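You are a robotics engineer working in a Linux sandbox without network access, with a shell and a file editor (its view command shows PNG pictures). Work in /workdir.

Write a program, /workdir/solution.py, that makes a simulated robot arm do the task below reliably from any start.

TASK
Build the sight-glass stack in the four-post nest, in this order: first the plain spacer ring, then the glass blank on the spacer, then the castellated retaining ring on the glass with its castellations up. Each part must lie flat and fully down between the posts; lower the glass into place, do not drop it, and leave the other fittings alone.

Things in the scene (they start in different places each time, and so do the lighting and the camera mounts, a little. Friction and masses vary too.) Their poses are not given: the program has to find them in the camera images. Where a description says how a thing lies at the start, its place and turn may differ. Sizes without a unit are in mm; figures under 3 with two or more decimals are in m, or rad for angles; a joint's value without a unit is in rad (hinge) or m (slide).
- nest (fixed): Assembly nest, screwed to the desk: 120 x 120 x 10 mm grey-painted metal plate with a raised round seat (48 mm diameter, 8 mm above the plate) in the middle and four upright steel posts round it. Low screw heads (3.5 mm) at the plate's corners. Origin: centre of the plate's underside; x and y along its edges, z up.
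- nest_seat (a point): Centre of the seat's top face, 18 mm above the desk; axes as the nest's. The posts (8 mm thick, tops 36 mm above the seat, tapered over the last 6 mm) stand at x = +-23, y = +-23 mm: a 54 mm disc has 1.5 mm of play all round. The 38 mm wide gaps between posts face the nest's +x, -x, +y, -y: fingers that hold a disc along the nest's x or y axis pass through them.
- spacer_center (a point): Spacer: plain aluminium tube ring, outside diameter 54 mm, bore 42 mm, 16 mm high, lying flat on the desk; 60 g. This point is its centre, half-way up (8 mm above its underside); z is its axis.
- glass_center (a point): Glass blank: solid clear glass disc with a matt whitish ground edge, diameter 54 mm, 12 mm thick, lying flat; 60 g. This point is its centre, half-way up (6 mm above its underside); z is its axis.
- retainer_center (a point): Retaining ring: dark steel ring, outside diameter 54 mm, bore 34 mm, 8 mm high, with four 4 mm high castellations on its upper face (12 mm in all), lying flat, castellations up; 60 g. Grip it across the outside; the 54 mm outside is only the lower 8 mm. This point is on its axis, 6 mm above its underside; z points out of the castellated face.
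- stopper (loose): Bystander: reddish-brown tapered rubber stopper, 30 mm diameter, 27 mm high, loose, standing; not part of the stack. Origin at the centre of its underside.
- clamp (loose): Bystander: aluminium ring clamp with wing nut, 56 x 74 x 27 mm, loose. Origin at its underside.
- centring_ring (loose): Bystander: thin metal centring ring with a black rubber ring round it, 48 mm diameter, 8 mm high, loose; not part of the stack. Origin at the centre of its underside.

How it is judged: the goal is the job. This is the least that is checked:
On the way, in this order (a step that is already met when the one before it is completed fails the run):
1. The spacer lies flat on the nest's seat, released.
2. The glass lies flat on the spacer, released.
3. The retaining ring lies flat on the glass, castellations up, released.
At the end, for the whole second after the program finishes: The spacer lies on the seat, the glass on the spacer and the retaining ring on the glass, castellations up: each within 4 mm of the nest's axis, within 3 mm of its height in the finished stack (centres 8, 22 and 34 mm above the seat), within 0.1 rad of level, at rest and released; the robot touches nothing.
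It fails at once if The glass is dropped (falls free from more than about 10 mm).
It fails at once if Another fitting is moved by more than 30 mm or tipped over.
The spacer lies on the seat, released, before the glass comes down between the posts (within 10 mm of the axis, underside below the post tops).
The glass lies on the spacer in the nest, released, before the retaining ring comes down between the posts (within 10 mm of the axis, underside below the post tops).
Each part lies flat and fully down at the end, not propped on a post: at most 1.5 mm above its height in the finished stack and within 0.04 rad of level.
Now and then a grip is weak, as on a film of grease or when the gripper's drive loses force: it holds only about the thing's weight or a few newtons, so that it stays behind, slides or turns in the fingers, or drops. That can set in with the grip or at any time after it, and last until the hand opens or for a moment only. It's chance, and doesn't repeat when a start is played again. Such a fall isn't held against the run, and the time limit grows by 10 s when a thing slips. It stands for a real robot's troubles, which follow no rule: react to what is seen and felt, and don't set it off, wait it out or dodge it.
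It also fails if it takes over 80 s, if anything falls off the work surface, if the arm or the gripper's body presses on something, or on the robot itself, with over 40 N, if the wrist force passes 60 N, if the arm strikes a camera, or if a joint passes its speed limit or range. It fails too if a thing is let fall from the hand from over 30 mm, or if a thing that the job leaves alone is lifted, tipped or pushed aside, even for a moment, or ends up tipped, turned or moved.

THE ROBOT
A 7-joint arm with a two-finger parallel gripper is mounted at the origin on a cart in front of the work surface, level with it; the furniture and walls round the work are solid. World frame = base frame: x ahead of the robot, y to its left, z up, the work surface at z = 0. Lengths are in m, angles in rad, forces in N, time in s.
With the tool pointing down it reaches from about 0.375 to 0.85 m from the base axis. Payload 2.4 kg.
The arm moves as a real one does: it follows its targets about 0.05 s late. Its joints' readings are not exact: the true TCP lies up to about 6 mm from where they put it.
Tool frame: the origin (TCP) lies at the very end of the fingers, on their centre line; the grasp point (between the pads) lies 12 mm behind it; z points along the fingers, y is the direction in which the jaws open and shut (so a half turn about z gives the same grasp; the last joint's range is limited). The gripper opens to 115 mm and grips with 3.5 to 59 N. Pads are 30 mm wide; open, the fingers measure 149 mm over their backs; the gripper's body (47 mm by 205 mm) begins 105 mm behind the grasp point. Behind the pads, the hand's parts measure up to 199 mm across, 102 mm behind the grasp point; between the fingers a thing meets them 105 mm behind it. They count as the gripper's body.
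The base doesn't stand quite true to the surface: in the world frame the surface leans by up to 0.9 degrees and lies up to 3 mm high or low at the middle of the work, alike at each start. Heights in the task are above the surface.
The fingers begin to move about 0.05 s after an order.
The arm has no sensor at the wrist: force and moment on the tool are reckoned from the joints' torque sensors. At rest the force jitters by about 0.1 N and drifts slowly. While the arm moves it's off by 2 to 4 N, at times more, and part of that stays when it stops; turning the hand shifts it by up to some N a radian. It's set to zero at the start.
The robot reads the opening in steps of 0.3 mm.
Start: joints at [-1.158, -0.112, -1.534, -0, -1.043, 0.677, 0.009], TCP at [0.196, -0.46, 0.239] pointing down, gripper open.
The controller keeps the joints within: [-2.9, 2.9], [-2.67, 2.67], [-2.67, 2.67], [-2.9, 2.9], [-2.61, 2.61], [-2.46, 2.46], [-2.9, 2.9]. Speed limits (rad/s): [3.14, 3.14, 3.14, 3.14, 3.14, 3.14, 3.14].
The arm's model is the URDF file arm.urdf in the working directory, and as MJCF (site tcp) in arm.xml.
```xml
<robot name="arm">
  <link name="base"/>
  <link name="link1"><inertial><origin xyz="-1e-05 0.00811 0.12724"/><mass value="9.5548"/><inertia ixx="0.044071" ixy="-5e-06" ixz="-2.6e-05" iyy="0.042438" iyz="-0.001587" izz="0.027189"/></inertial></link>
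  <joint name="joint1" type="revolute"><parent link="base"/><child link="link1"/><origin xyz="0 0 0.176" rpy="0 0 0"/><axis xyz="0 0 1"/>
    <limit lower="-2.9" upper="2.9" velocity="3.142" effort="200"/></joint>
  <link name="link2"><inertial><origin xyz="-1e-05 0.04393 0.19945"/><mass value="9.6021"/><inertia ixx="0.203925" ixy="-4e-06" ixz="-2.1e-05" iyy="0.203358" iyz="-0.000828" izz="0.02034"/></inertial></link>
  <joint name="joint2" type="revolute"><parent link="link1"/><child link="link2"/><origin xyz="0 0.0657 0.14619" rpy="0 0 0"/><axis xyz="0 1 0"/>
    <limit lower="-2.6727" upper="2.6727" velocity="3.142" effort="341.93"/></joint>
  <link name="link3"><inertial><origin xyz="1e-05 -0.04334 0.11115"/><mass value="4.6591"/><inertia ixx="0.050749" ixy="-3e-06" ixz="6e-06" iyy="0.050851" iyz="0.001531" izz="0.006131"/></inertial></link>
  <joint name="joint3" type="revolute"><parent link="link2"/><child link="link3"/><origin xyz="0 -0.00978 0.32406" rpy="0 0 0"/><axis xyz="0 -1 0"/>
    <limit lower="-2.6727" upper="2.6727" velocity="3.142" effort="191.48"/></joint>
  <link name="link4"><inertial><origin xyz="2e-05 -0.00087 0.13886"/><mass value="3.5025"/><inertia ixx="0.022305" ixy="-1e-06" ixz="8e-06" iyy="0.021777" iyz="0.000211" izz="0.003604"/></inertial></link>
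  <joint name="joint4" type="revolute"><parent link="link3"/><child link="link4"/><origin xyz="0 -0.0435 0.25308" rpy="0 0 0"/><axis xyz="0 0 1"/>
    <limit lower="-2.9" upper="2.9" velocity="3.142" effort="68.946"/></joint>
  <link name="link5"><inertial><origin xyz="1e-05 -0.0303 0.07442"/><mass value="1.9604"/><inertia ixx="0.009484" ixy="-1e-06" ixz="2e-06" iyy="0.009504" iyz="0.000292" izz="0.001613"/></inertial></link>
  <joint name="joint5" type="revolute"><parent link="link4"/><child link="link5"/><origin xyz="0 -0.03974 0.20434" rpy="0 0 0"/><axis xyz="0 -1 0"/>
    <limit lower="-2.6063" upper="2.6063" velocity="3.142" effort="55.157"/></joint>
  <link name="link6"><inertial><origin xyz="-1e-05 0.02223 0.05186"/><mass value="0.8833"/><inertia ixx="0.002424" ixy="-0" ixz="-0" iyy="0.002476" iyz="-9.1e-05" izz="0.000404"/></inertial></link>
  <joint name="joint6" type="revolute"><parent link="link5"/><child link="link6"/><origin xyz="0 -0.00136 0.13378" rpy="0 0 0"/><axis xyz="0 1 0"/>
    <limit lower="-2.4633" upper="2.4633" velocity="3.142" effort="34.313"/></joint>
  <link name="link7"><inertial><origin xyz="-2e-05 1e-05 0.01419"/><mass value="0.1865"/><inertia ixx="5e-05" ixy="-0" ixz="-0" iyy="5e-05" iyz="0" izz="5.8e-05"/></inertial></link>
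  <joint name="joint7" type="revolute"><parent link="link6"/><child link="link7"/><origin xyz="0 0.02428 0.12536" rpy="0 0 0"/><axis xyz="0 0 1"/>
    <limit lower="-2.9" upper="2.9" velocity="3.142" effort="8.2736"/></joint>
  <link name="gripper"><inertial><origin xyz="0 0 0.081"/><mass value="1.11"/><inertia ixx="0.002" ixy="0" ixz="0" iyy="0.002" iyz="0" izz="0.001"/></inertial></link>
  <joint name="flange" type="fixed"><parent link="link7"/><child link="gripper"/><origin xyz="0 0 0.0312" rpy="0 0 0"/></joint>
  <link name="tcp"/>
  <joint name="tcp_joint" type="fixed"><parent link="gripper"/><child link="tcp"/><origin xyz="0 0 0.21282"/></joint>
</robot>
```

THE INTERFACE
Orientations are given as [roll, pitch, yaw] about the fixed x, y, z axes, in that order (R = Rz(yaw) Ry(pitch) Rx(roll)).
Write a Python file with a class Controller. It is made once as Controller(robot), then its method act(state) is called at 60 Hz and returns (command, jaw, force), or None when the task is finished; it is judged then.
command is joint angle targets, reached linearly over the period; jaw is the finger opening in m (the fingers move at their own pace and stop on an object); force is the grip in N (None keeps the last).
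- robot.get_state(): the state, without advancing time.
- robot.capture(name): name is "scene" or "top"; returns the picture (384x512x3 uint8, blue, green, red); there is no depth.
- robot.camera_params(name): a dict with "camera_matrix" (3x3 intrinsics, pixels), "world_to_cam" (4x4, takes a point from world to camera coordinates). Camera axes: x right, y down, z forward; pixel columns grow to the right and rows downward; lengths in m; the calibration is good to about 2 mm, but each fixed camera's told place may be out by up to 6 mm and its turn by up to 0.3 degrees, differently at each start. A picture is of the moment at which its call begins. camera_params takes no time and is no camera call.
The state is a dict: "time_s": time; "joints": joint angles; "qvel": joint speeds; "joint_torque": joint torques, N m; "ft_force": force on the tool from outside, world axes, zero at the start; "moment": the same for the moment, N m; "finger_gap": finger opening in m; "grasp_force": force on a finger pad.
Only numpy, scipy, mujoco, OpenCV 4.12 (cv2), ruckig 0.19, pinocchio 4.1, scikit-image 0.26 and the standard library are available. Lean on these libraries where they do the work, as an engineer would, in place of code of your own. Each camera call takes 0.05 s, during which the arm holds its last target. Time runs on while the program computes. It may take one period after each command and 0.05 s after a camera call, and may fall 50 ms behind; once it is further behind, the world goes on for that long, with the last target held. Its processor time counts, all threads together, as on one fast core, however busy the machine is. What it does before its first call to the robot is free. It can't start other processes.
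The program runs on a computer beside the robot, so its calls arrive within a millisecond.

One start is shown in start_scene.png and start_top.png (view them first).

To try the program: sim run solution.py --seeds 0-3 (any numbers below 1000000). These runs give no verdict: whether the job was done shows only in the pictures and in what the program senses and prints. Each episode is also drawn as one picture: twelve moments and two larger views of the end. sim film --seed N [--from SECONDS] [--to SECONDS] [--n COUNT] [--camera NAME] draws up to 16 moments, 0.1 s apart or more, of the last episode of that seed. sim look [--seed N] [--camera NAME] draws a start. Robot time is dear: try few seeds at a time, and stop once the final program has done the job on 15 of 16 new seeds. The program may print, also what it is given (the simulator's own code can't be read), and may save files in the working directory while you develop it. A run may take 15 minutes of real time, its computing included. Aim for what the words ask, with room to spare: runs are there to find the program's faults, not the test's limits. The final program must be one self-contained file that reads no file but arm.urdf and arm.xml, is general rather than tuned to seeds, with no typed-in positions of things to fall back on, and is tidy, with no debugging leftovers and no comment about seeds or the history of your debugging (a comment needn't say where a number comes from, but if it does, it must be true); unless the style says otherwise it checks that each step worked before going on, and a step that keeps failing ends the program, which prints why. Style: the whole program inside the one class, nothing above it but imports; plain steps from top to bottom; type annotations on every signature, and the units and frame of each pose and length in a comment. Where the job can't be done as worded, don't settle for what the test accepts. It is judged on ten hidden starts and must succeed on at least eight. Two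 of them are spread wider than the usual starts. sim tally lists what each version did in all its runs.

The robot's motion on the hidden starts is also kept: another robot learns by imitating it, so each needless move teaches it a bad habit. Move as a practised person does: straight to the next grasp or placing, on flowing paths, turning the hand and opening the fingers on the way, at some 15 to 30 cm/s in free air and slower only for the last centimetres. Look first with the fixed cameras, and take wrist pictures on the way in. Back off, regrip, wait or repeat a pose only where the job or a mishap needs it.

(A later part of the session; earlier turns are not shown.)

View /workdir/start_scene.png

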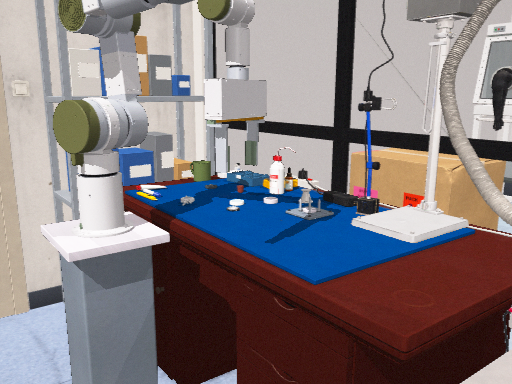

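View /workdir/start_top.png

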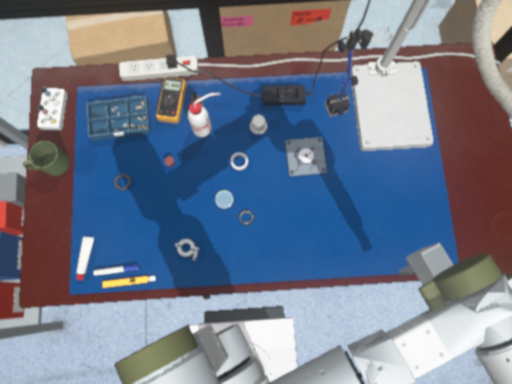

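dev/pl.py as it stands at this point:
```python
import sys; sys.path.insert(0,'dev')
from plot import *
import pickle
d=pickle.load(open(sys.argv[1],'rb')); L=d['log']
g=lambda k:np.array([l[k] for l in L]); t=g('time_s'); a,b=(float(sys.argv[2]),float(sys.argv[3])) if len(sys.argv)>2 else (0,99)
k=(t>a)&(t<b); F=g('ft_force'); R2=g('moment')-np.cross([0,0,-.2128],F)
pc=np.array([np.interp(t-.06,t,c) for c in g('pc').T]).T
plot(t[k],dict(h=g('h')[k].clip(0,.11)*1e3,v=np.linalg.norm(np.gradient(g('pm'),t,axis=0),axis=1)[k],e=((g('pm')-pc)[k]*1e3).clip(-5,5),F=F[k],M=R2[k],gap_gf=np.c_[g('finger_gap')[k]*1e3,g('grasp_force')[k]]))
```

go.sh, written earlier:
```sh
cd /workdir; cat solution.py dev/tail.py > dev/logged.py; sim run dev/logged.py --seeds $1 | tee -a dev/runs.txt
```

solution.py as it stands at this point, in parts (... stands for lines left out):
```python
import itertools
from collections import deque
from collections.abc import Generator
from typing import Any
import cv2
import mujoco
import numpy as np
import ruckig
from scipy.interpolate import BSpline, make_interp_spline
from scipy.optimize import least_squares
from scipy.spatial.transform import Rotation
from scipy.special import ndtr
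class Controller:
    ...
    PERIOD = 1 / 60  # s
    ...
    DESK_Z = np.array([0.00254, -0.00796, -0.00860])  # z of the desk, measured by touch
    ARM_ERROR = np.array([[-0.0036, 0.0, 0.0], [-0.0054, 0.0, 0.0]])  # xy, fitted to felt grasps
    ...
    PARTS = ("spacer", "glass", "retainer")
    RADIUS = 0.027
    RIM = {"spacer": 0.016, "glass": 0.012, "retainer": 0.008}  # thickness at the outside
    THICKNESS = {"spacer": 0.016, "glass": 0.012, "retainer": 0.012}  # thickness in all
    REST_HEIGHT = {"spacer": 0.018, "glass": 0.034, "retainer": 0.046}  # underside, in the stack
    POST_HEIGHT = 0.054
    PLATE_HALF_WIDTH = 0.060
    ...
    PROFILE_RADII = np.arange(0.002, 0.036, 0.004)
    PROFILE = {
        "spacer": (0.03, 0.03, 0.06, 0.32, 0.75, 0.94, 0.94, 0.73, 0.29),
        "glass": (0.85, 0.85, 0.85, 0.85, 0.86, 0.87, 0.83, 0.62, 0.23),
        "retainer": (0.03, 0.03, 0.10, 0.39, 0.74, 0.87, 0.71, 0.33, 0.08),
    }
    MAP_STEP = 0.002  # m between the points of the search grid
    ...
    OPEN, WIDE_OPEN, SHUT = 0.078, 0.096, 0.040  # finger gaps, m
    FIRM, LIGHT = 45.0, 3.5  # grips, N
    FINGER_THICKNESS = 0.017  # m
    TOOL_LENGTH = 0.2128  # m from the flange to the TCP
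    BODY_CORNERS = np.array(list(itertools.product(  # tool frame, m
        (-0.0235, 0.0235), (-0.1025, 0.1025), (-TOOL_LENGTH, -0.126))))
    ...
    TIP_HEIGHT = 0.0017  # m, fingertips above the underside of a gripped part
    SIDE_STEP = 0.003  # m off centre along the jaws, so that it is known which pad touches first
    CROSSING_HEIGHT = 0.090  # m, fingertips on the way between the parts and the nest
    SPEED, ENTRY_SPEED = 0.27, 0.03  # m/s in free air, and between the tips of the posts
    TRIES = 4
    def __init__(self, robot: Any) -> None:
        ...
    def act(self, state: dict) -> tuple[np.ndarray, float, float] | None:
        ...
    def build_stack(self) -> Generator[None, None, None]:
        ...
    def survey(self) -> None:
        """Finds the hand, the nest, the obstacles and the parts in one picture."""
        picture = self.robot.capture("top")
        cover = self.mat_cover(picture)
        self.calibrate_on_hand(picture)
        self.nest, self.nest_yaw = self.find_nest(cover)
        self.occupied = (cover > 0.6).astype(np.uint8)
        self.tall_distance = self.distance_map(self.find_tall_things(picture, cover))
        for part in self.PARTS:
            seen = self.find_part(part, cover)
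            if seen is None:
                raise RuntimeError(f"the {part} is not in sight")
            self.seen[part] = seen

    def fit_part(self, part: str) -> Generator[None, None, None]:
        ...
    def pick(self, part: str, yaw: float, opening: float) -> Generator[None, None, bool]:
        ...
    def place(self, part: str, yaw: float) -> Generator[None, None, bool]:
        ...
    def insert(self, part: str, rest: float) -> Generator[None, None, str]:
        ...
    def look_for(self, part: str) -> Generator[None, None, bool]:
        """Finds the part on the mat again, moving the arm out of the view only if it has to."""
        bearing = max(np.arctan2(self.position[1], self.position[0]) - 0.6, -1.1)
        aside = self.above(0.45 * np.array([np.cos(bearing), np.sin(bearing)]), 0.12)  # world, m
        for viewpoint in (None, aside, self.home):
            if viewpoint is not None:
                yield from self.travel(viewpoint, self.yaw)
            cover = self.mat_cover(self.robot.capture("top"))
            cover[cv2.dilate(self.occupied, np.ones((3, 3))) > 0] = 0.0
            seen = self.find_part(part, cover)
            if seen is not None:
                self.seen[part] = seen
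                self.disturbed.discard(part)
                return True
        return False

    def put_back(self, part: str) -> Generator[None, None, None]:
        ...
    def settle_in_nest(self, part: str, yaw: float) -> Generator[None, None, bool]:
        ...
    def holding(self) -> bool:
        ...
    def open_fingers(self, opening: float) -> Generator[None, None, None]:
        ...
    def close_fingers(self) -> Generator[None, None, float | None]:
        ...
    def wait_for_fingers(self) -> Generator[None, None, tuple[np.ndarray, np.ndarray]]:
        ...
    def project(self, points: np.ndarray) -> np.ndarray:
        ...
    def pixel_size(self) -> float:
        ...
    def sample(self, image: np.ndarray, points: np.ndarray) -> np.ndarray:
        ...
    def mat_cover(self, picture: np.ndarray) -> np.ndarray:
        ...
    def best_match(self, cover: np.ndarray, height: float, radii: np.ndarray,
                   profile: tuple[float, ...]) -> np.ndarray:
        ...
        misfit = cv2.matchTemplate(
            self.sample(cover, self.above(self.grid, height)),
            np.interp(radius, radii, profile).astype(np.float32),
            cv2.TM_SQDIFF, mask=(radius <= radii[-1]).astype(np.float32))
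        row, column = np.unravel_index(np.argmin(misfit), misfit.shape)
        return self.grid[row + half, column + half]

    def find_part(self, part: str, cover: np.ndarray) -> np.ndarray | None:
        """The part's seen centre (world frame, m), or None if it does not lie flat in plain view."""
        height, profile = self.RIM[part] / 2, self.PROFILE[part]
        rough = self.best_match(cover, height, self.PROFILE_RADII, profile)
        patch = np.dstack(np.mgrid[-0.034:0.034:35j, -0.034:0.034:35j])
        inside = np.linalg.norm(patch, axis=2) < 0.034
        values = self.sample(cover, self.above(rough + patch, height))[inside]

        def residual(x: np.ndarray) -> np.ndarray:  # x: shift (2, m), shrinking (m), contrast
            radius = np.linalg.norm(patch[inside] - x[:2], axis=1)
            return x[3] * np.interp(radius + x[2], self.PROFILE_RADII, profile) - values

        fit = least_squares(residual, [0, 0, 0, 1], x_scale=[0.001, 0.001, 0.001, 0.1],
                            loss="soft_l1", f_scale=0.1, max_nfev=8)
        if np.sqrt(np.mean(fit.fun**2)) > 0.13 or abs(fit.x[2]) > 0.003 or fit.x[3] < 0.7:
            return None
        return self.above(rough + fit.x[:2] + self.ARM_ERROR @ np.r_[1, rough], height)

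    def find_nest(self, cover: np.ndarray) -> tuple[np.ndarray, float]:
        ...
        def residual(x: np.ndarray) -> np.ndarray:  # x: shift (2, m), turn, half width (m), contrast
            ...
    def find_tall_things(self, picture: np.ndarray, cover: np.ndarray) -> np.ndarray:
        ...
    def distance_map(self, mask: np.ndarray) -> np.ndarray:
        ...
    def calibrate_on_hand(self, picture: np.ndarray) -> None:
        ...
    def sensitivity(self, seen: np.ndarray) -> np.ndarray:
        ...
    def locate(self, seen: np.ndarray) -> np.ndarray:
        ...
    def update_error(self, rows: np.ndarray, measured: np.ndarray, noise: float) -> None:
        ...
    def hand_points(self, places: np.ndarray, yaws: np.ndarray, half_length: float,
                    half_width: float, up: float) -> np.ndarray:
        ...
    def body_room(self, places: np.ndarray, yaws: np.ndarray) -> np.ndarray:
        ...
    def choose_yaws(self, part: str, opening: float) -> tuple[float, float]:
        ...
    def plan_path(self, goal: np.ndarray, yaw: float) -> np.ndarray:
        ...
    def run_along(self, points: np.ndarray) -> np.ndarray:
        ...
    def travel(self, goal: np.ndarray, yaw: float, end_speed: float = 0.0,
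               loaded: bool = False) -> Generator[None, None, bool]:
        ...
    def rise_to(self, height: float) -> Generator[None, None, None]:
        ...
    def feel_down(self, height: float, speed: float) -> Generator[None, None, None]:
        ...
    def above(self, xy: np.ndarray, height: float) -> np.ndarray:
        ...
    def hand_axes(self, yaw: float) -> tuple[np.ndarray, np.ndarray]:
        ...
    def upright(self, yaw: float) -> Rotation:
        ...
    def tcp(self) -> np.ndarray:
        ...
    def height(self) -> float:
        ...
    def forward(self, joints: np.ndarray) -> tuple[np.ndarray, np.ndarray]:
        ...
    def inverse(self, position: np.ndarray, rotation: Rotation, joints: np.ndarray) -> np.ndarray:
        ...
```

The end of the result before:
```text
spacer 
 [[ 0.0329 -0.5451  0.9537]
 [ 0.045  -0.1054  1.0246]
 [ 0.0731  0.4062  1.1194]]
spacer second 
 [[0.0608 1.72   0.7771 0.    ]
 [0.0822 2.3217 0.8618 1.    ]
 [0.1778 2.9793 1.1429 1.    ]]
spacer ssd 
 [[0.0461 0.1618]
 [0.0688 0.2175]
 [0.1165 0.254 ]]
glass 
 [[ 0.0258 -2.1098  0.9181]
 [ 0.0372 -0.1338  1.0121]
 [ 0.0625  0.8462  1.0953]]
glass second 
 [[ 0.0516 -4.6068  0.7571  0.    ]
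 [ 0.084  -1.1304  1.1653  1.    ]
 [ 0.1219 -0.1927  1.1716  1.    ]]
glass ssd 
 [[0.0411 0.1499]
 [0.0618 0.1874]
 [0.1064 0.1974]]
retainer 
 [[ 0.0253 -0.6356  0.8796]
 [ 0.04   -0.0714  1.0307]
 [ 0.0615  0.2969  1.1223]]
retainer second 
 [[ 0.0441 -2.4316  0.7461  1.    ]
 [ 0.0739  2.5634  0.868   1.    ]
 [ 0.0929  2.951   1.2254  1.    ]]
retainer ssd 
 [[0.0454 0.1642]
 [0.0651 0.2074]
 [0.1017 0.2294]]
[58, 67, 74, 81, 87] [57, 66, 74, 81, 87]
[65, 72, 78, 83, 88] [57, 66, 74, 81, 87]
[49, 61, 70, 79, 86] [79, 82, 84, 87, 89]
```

```bash
cd /workdir; python - <<'E'
s=open('solution.py').read()
s=s.replace('''    def find_part(self, part: str, cover: np.ndarray) -> np.ndarray | None:
        """The part's seen centre (world frame, m), or None if it does not lie flat in plain view."""''','''    def find_part(self, part: str, cover: np.ndarray, tolerance: float) -> np.ndarray | None:
        """The part's seen centre (world frame, m), or None if nothing in the cover matches its
        profile to within `tolerance` (root mean square)."""''')
s=s.replace("if np.sqrt(np.mean(fit.fun**2)) > 0.13 or abs(fit.x[2]) > 0.003 or fit.x[3] < 0.7:","if np.sqrt(np.mean(residual(np.r_[fit.x[:2], 0, 1]) ** 2)) > tolerance:")
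s=s.replace('''            seen = self.find_part(part, cover)
            if seen is None''','''            seen = self.find_part(part, cover, tolerance=0.18)
            if seen is None''')
s=s.replace('''            seen = self.find_part(part, cover)
''','''            seen = self.find_part(part, cover, tolerance=0.14)  # Stricter: the arm may hide some of it.
''')
open('solution.py','w').write(s)
E
bash dev/go.sh 2-7 | grep -v drawn
```

```text
seed 2: ran (25.66 s, 0.07 s of it while the program computed)
  peaks (forces smoothed over 0.04 s; joint_speed as a share of its limit): {'wrist_N': 10.78, 'joint_speed': 0.2}
  printed:
    0.00 innov [-6.57  4.29] yaw 1.97
    4.64 innov [-1.57] yaw 2.65
    8.86 insert seated dz -0.10 dur 1.55 Fmax [4.79 7.5  5.83]
    8.86 innov [0.39 0.9 ] yaw 2.65
    The spacer lies in the nest.
    12.69 innov [-2.67] yaw 2.65
    16.64 insert seated dz -0.17 dur 1.18 Fmax [4.41 5.99 4.34]
    16.64 innov [-0.24  1.37] yaw 2.65
    The glass lies in the nest.
    19.99 innov [0.28] yaw 2.65
    23.24 insert seated dz -0.22 dur 0.90 Fmax [0.97 3.99 4.33]
    23.24 innov [0.48 0.76] yaw 2.65
    The retainer lies in the nest.
    /workdir/data/q_1799216779.639.pkl
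seed 3: ran (33.16 s, 0.07 s of it while the program computed)
  peaks (forces smoothed over 0.04 s; joint_speed as a share of its limit): {'wrist_N': 15.54, 'joint_speed': 0.26}
  printed:
    0.00 innov [-3.71  9.29] yaw 1.97
    5.12 innov [1.42] yaw 1.67
    5.47 WEAK 24.69 0.0529 0.0063
    9.07 weak over 45.21 0.0526 0.0539
    12.72 WEAK 3.36 0.0532 0.0219
    12.82 insert unsure dz 0.32 dur 4.20 Fmax [ 3.29  8.21 14.44]
    12.82 weak over 3.5 0.0532 0.0201
    Lost hold of the spacer.
    14.18 WEAK 0.0 0.0564 0.0839
    14.24 weak over 0.0 0.0482 0.0846
    The spacer lies in the nest.
    19.91 innov [-0.46] yaw 1.67
    23.69 insert seated dz -0.25 dur 1.47 Fmax [3.28 3.11 9.7 ]
    23.69 innov [1.77 1.59] yaw 1.67
    The glass lies in the nest.
    27.31 innov [0.44] yaw 1.67
    30.74 insert seated dz 1.00 dur 0.83 Fmax [1.25 4.01 3.61]
    30.74 innov [0.81 1.03] yaw 1.67
    The retainer lies in the nest.
    /workdir/data/q_1799216790.815.pkl
seed 4: ran (26.82 s, 0.09 s of it while the program computed)
  peaks (forces smoothed over 0.04 s; joint_speed as a share of its limit): {'wrist_N': 9.09, 'joint_speed': 0.2}
  printed:
    0.00 innov [ 4.57 -0.43] yaw 1.97
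    4.12 innov [2.43] yaw 2.63
    8.12 insert seated dz -0.10 dur 1.75 Fmax [5.15 6.23 8.54]
    8.12 innov [1.49 1.43] yaw 2.63
    The spacer lies in the nest.
    12.59 innov [0.43] yaw 2.63
    17.24 insert seated dz 0.01 dur 1.23 Fmax [2.59 5.27 3.8 ]
    17.24 innov [-0.45  1.53] yaw 2.63
    The glass lies in the nest.
    20.88 innov [-0.56] yaw 2.63
    24.41 insert seated dz -0.18 dur 0.92 Fmax [2.32 3.35 4.14]
    24.41 innov [0.56 0.74] yaw 2.63
    The retainer lies in the nest.
    /workdir/data/q_1799216783.224.pkl
seed 5: ran (23.01 s, 0.09 s of it while the program computed)
  peaks (forces smoothed over 0.04 s; joint_speed as a share of its limit): {'wrist_N': 6.54, 'joint_speed': 0.33}
  printed:
    0.00 innov [-0.14  1.43] yaw 1.97
    4.06 innov [-1.69] yaw 1.31
    7.24 insert seated dz -0.21 dur 1.67 Fmax [2.17 2.85 4.73]
    7.24 innov [ 0.37 -0.08] yaw 1.31
    The spacer lies in the nest.
    10.39 innov [0.42] yaw 1.31
    13.76 insert seated dz -0.24 dur 1.27 Fmax [3.37 1.81 1.87]
    13.76 innov [-0.25  0.56] yaw 1.31
    The glass lies in the nest.
    17.23 innov [0.37] yaw 1.14
    20.59 insert seated dz -0.23 dur 0.90 Fmax [2.16 2.17 1.76]
    20.59 innov [-0.14  0.82] yaw 1.31
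    The retainer lies in the nest.
    /workdir/data/q_1799216774.612.pkl
seed 6: ran (25.13 s, 0.08 s of it while the program computed)
  peaks (forces smoothed over 0.04 s; joint_speed as a share of its limit): {'wrist_N': 8.11, 'joint_speed': 0.2}
  printed:
    0.00 innov [-3.14  6.43] yaw 1.97
    4.33 innov [0.3] yaw 2.91
    8.38 insert seated dz -0.07 dur 1.65 Fmax [2.39 5.87 5.9 ]
    8.38 innov [-0.52  0.82] yaw 2.99
    The spacer lies in the nest.
    12.38 innov [-1.75] yaw 2.99
    16.57 insert seated dz -0.06 dur 1.22 Fmax [2.52 3.31 1.83]
    16.57 innov [-0.89  1.43] yaw 2.99
    The glass lies in the nest.
    19.67 innov [2.28] yaw 2.99
    22.72 insert seated dz -0.25 dur 0.97 Fmax [1.59 3.14 2.72]
    22.72 innov [0.53 0.74] yaw 2.99
    The retainer lies in the nest.
    /workdir/data/q_1799216809.377.pkl
seed 7: ran (26.12 s, 0.1 s of it while the program computed)
  peaks (forces smoothed over 0.04 s; joint_speed as a share of its limit): {'wrist_N': 9.36, 'joint_speed': 0.38}
  printed:
    0.00 innov [-3.    4.14] yaw 1.97
    4.52 innov [0.02] yaw 1.24
    8.42 insert seated dz -0.15 dur 1.65 Fmax [3.54 6.76 6.49]
    8.42 innov [0.24 2.44] yaw 1.24
    The spacer lies in the nest.
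    11.52 innov [0.58] yaw 1.94
    11.85 WEAK 22.77 0.0534 0.005
    14.95 insert unsure dz -1.51 dur 1.38 Fmax [2.45 1.86 2.42]
    14.95 weak over 22.77 0.0534 0.0343
    Lost hold of the glass.
    16.17 WEAK 0.0 0.0564 0.0779
    16.23 weak over 0.0 0.0482 0.0781
    The glass lies in the nest.
    20.90 innov [-0.61] yaw 1.24
    23.70 insert seated dz -0.27 dur 0.93 Fmax [3.67 2.3  3.7 ]
    23.70 innov [-0.75  0.15] yaw 1.24
    The retainer lies in the nest.
    /workdir/data/q_1799216822.428.pkl
6 run
```

```bash
cd /workdir; python dev/pl.py data/q_1799216790.815.pkl 4.5 17; cp m.png m2.png; python dev/pl.py data/q_1799216822.428.pkl 11 19; sim film --seed 3 --from 8.5 --to 17 --n 12
```

View /workdir/m2.png

View /workdir/m.png

```text
picture: /workdir/pics/part_0_3.png
```

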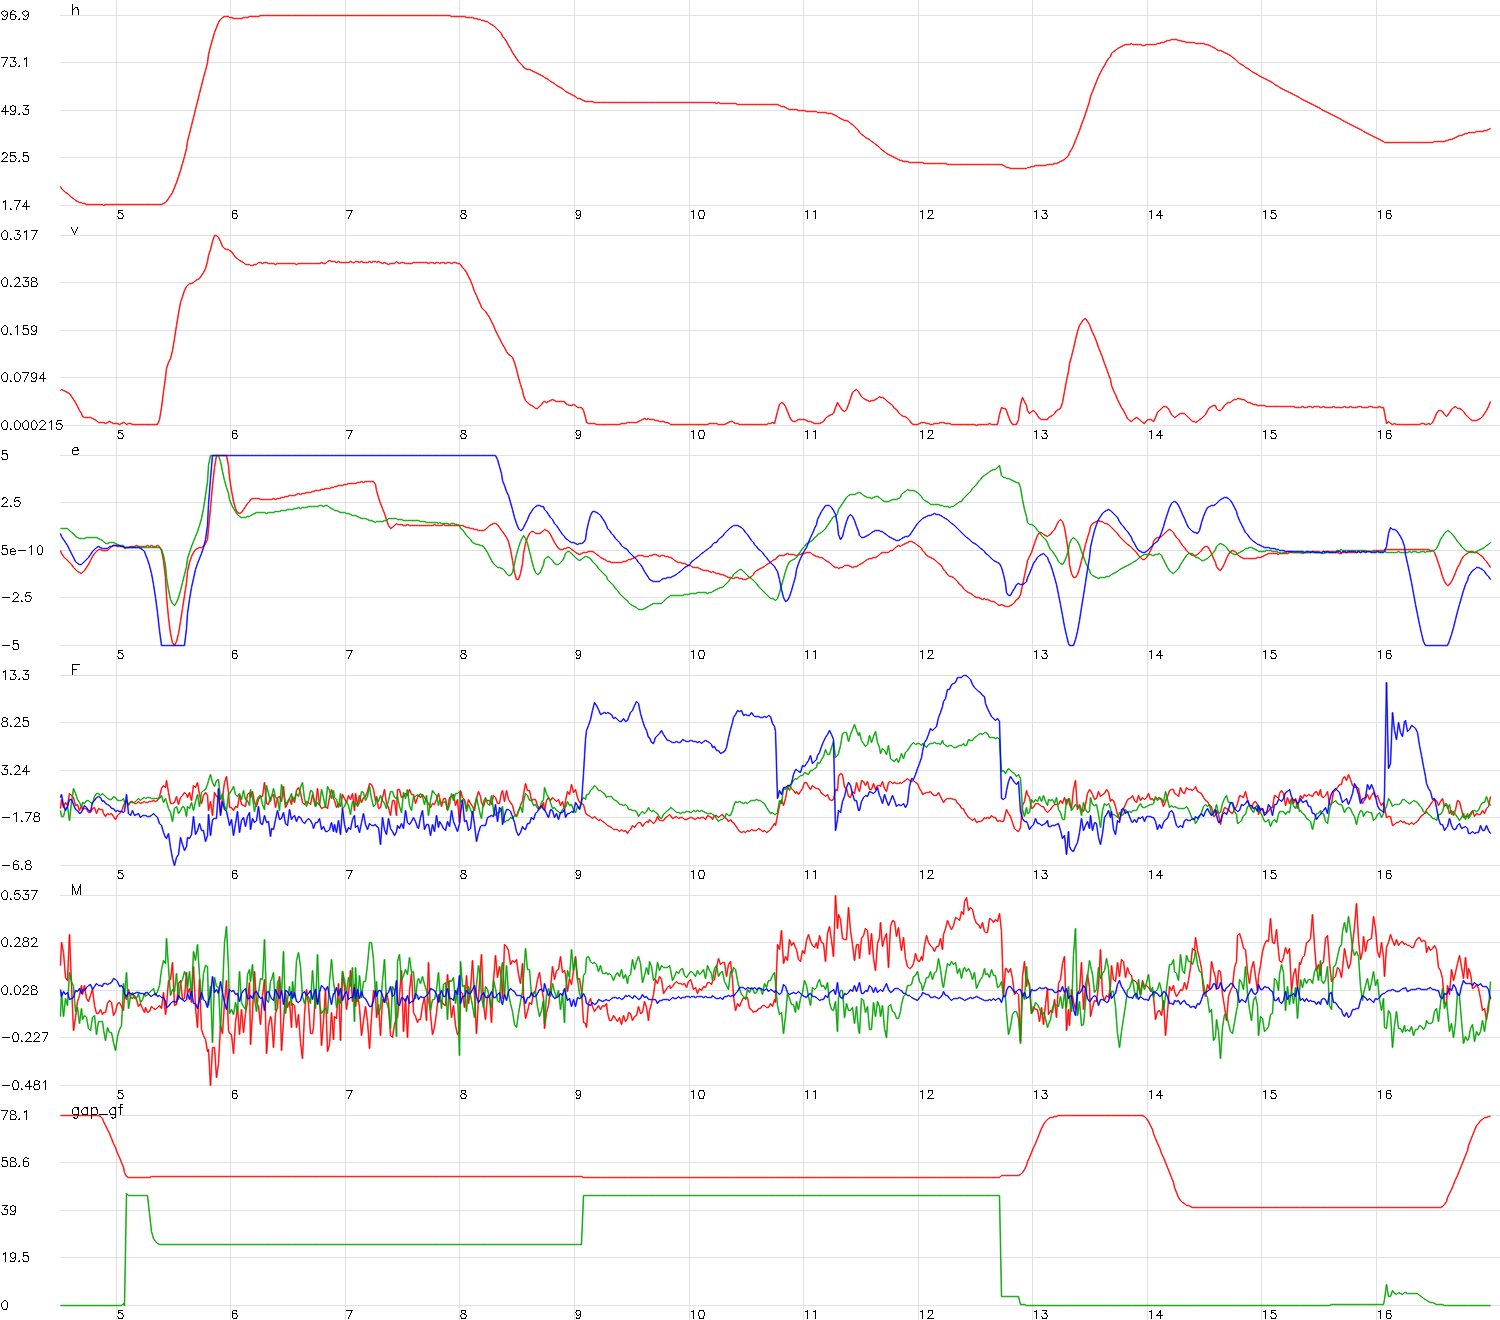

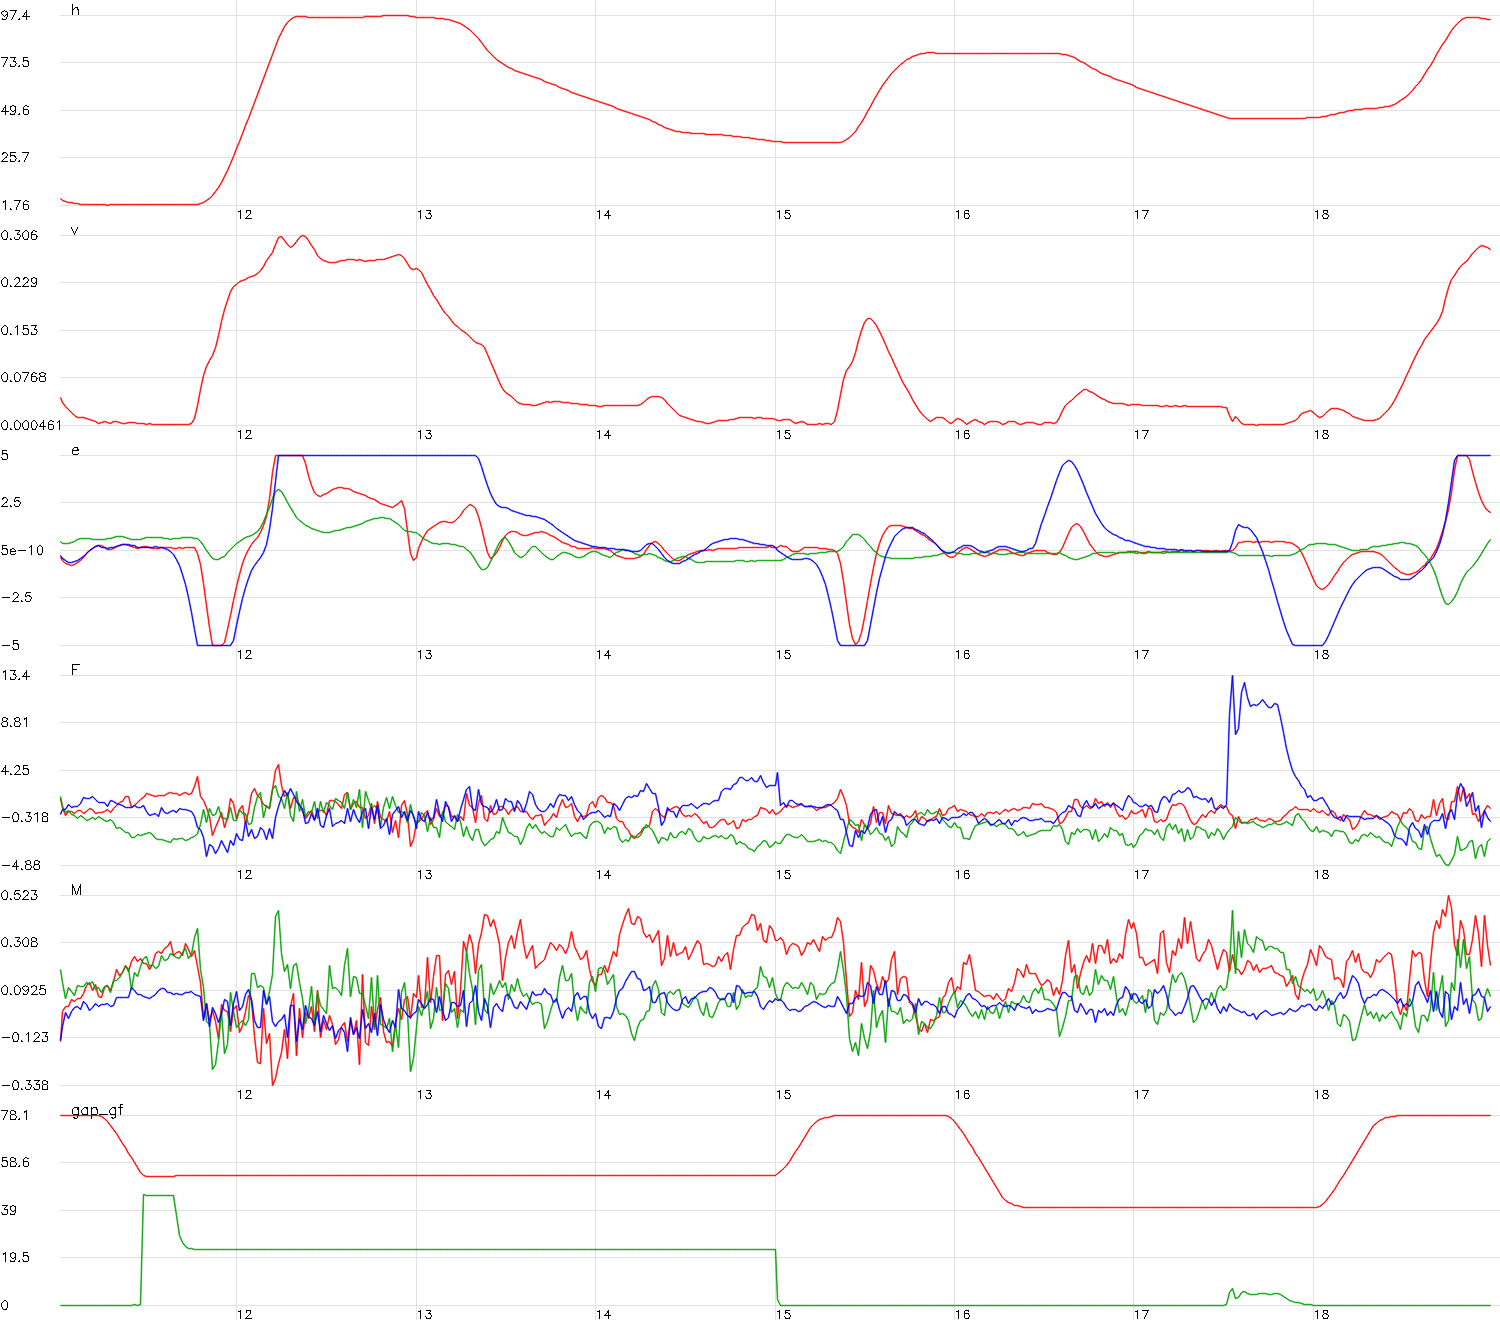

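```bash
cd /workdir; cat > dev/probe_tail.py <<'E'

_D=Controller
class Controller(_D):
    def insert(self,part,rest):
        start=self.position[:2].copy(); n=0
        while self.height()>rest+0.008 and n<500:
            n+=1
            if n==1: zero=np.mean(self.wrenches,axis=0)
            w=np.mean(list(self.wrenches)[-3:],axis=0)-zero
            if np.linalg.norm(w[:2])>3: self.position[:2]+=0.006/60*w[:2]/np.linalg.norm(w[:2])
            self.position[2]-=0.03/60*np.clip((9-w[2])/7,-.5,1); yield
        if n>=500 or self.state['grasp_force']<40: raise RuntimeError('no probe')
        walls=[]; rec=[]
        for a in (1,5,3,7):
            d=np.array([np.cos(self.yaw+a*np.pi/4),np.sin(self.yaw+a*np.pi/4)])
            while (np.mean(list(self.wrenches)[-3:],axis=0)-zero)[:2]@d>-8:
                self.position[:2]+=d*0.008/60; yield
                rec.append(np.r_[self.state['ft_force'],self.state['moment']])
            walls.append((d,self.tcp()[:2]@d))
            if a==5:
                self.position[:2]+=d*0
                goal=walls[0][0]*(walls[0][1]-walls[1][1])/2
                for i in range(30): self.position[:2]+=walls[0][0]*(goal-self.position[:2])@walls[0][0]*walls[0][0]*0 + walls[0][0]*((goal-self.position[:2])@walls[0][0])*.15; yield
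        c=walls[0][0]*(walls[0][1]-walls[1][1])/2+walls[2][0]*(walls[2][1]-walls[3][1])/2
        rec=np.array(rec); rec-=rec.mean(0)
        self.say('play',1e3*(walls[0][1]+walls[1][1]),1e3*(walls[2][1]+walls[3][1]),'centre-aim',(c-start)*1e3,'lever',np.linalg.lstsq(rec[:,:3],rec[:,3:],rcond=None)[0].T.ravel()*100)
        for i in range(30): self.position[:2]+=(c-self.position[:2])*.15; yield
        o=yield from super().insert(part,rest)
        self.centre=c; return o
    def update_error(self,rows,m,noise):
        if len(m)==2 and self.part:
            m=m+self.centre-self.tcp()[:2]; super().update_error(rows,m,0.0004)
            if self.part=='spacer': raise RuntimeError('probe done')
        else: super().update_error(rows,m,noise)
E
cat solution.py dev/tail.py dev/probe_tail.py > dev/probe.py; sim run dev/probe.py --seeds 8-13 | grep -v drawn | tee -a dev/runs.txt
```

```text
seed 8: ran (17.29 s, 0.09 s of it while the program computed)
  peaks (forces smoothed over 0.04 s; joint_speed as a share of its limit): {'wrist_N': 13.97, 'joint_speed': 0.23}
  printed:
    0.00 innov [-1.14  6.29] yaw 1.97
    4.69 innov [-0.48] yaw 2.00
    5.96 WEAK 18.87 0.0529 0.0969
    7.42 weak over 45.04 0.0526 0.0505
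    14.81 play 4.312793971739559 4.466588616323818 centre-aim [0.22 2.5 ] lever [ -0.46  22.56   0.93 -22.48   1.76   2.79   0.41   0.76   0.74]
    15.94 insert seated dz 0.93 dur 0.63 Fmax [1.32 1.36 6.73]
    15.94 innov [0.22 2.5 ] yaw 1.91
    Stopped: probe done.
    /workdir/data/q_1799216893.225.pkl
seed 9: ran (17.07 s, 0.09 s of it while the program computed)
  peaks (forces smoothed over 0.04 s; joint_speed as a share of its limit): {'wrist_N': 9.73, 'joint_speed': 0.26}
  printed:
    0.00 innov [-8.43  1.  ] yaw 1.97
    4.44 innov [-0.39] yaw 3.47
    Stopped: no probe.
    /workdir/data/q_1799216892.479.pkl
seed 10: ran (16.58 s, 0.1 s of it while the program computed)
  peaks (forces smoothed over 0.04 s; joint_speed as a share of its limit): {'wrist_N': 8.92, 'joint_speed': 0.35}
  printed:
    0.00 innov [-2.14  2.14] yaw 1.97
    4.75 innov [-1.5] yaw 2.11
    14.07 play 4.49320092854133 4.033187182136411 centre-aim [1.83 2.73] lever [  5.06  20.36   6.26 -23.31   4.02 -12.06  -2.23   0.93   0.04]
    15.23 insert seated dz -0.01 dur 0.67 Fmax [1.42 1.67 1.36]
    15.23 innov [1.83 2.73] yaw 2.72
    Stopped: probe done.
    /workdir/data/q_1799216890.747.pkl
seed 11: ran (18.33 s, 0.1 s of it while the program computed)
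  peaks (forces smoothed over 0.04 s; joint_speed as a share of its limit): {'wrist_N': 9.2, 'joint_speed': 0.25}
  printed:
    0.00 innov [3.14 3.86] yaw 1.97
    5.03 innov [-4.25] yaw 4.15
    Stopped: no probe.
    /workdir/data/q_1799216896.397.pkl
seed 12: stopped at 90.00 s: out of time (90.0 s, 0.08 s of it while the program computed)
  peaks (forces smoothed over 0.04 s; joint_speed as a share of its limit): {'wrist_N': 15.6, 'joint_speed': 0.21}
  printed:
    0.00 innov [-0.   -0.29] yaw 1.97
    3.70 innov [0.33] yaw 2.75
    4.98 WEAK 18.83 0.0532 0.0929
    5.05 weak over 45.26 0.0526 0.0924
    12.27 play 4.363466889850731 4.215775164490343 centre-aim [1.66 3.27] lever [  0.84  22.79 -11.27 -18.33  -0.13  15.52   1.14  -0.25   0.44]
    13.87 WEAK 3.84 0.0532 0.0221
    14.58 insert unsure dz 0.98 dur 1.82 Fmax [ 3.18  2.13 16.89]
    14.58 weak over 3.5 0.0532 0.0206
    Lost hold of the spacer.
    15.93 WEAK 0.0 0.0564 0.0825
    16.00 weak over 0.0 0.0482 0.083
    The spacer lies in the nest.
    22.47 innov [-2.63] yaw 2.75
    31.32 play 6.8106778698246995 6.932765242242511 centre-aim [1.52 4.38] lever [ -2.76  18.93  -2.43 -21.17  -1.79   6.68   0.47  -1.89  -0.14]
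    32.40 insert seated dz 0.02 dur 0.58 Fmax [1.63 2.15 1.93]
    32.40 innov [1.52 4.38] yaw 2.75
    The glass lies in the nest.
    35.90 innov [-1.32] yaw 2.75
seed 13: ran (16.22 s, 0.07 s of it while the program computed)
  peaks (forces smoothed over 0.04 s; joint_speed as a share of its limit): {'wrist_N': 9.72, 'joint_speed': 0.32}
  printed:
    0.00 innov [-4.29  2.57] yaw 1.97
    4.28 innov [0.27] yaw 1.54
    Stopped: no probe.
    /workdir/data/q_1799216915.545.pkl
6 run
```

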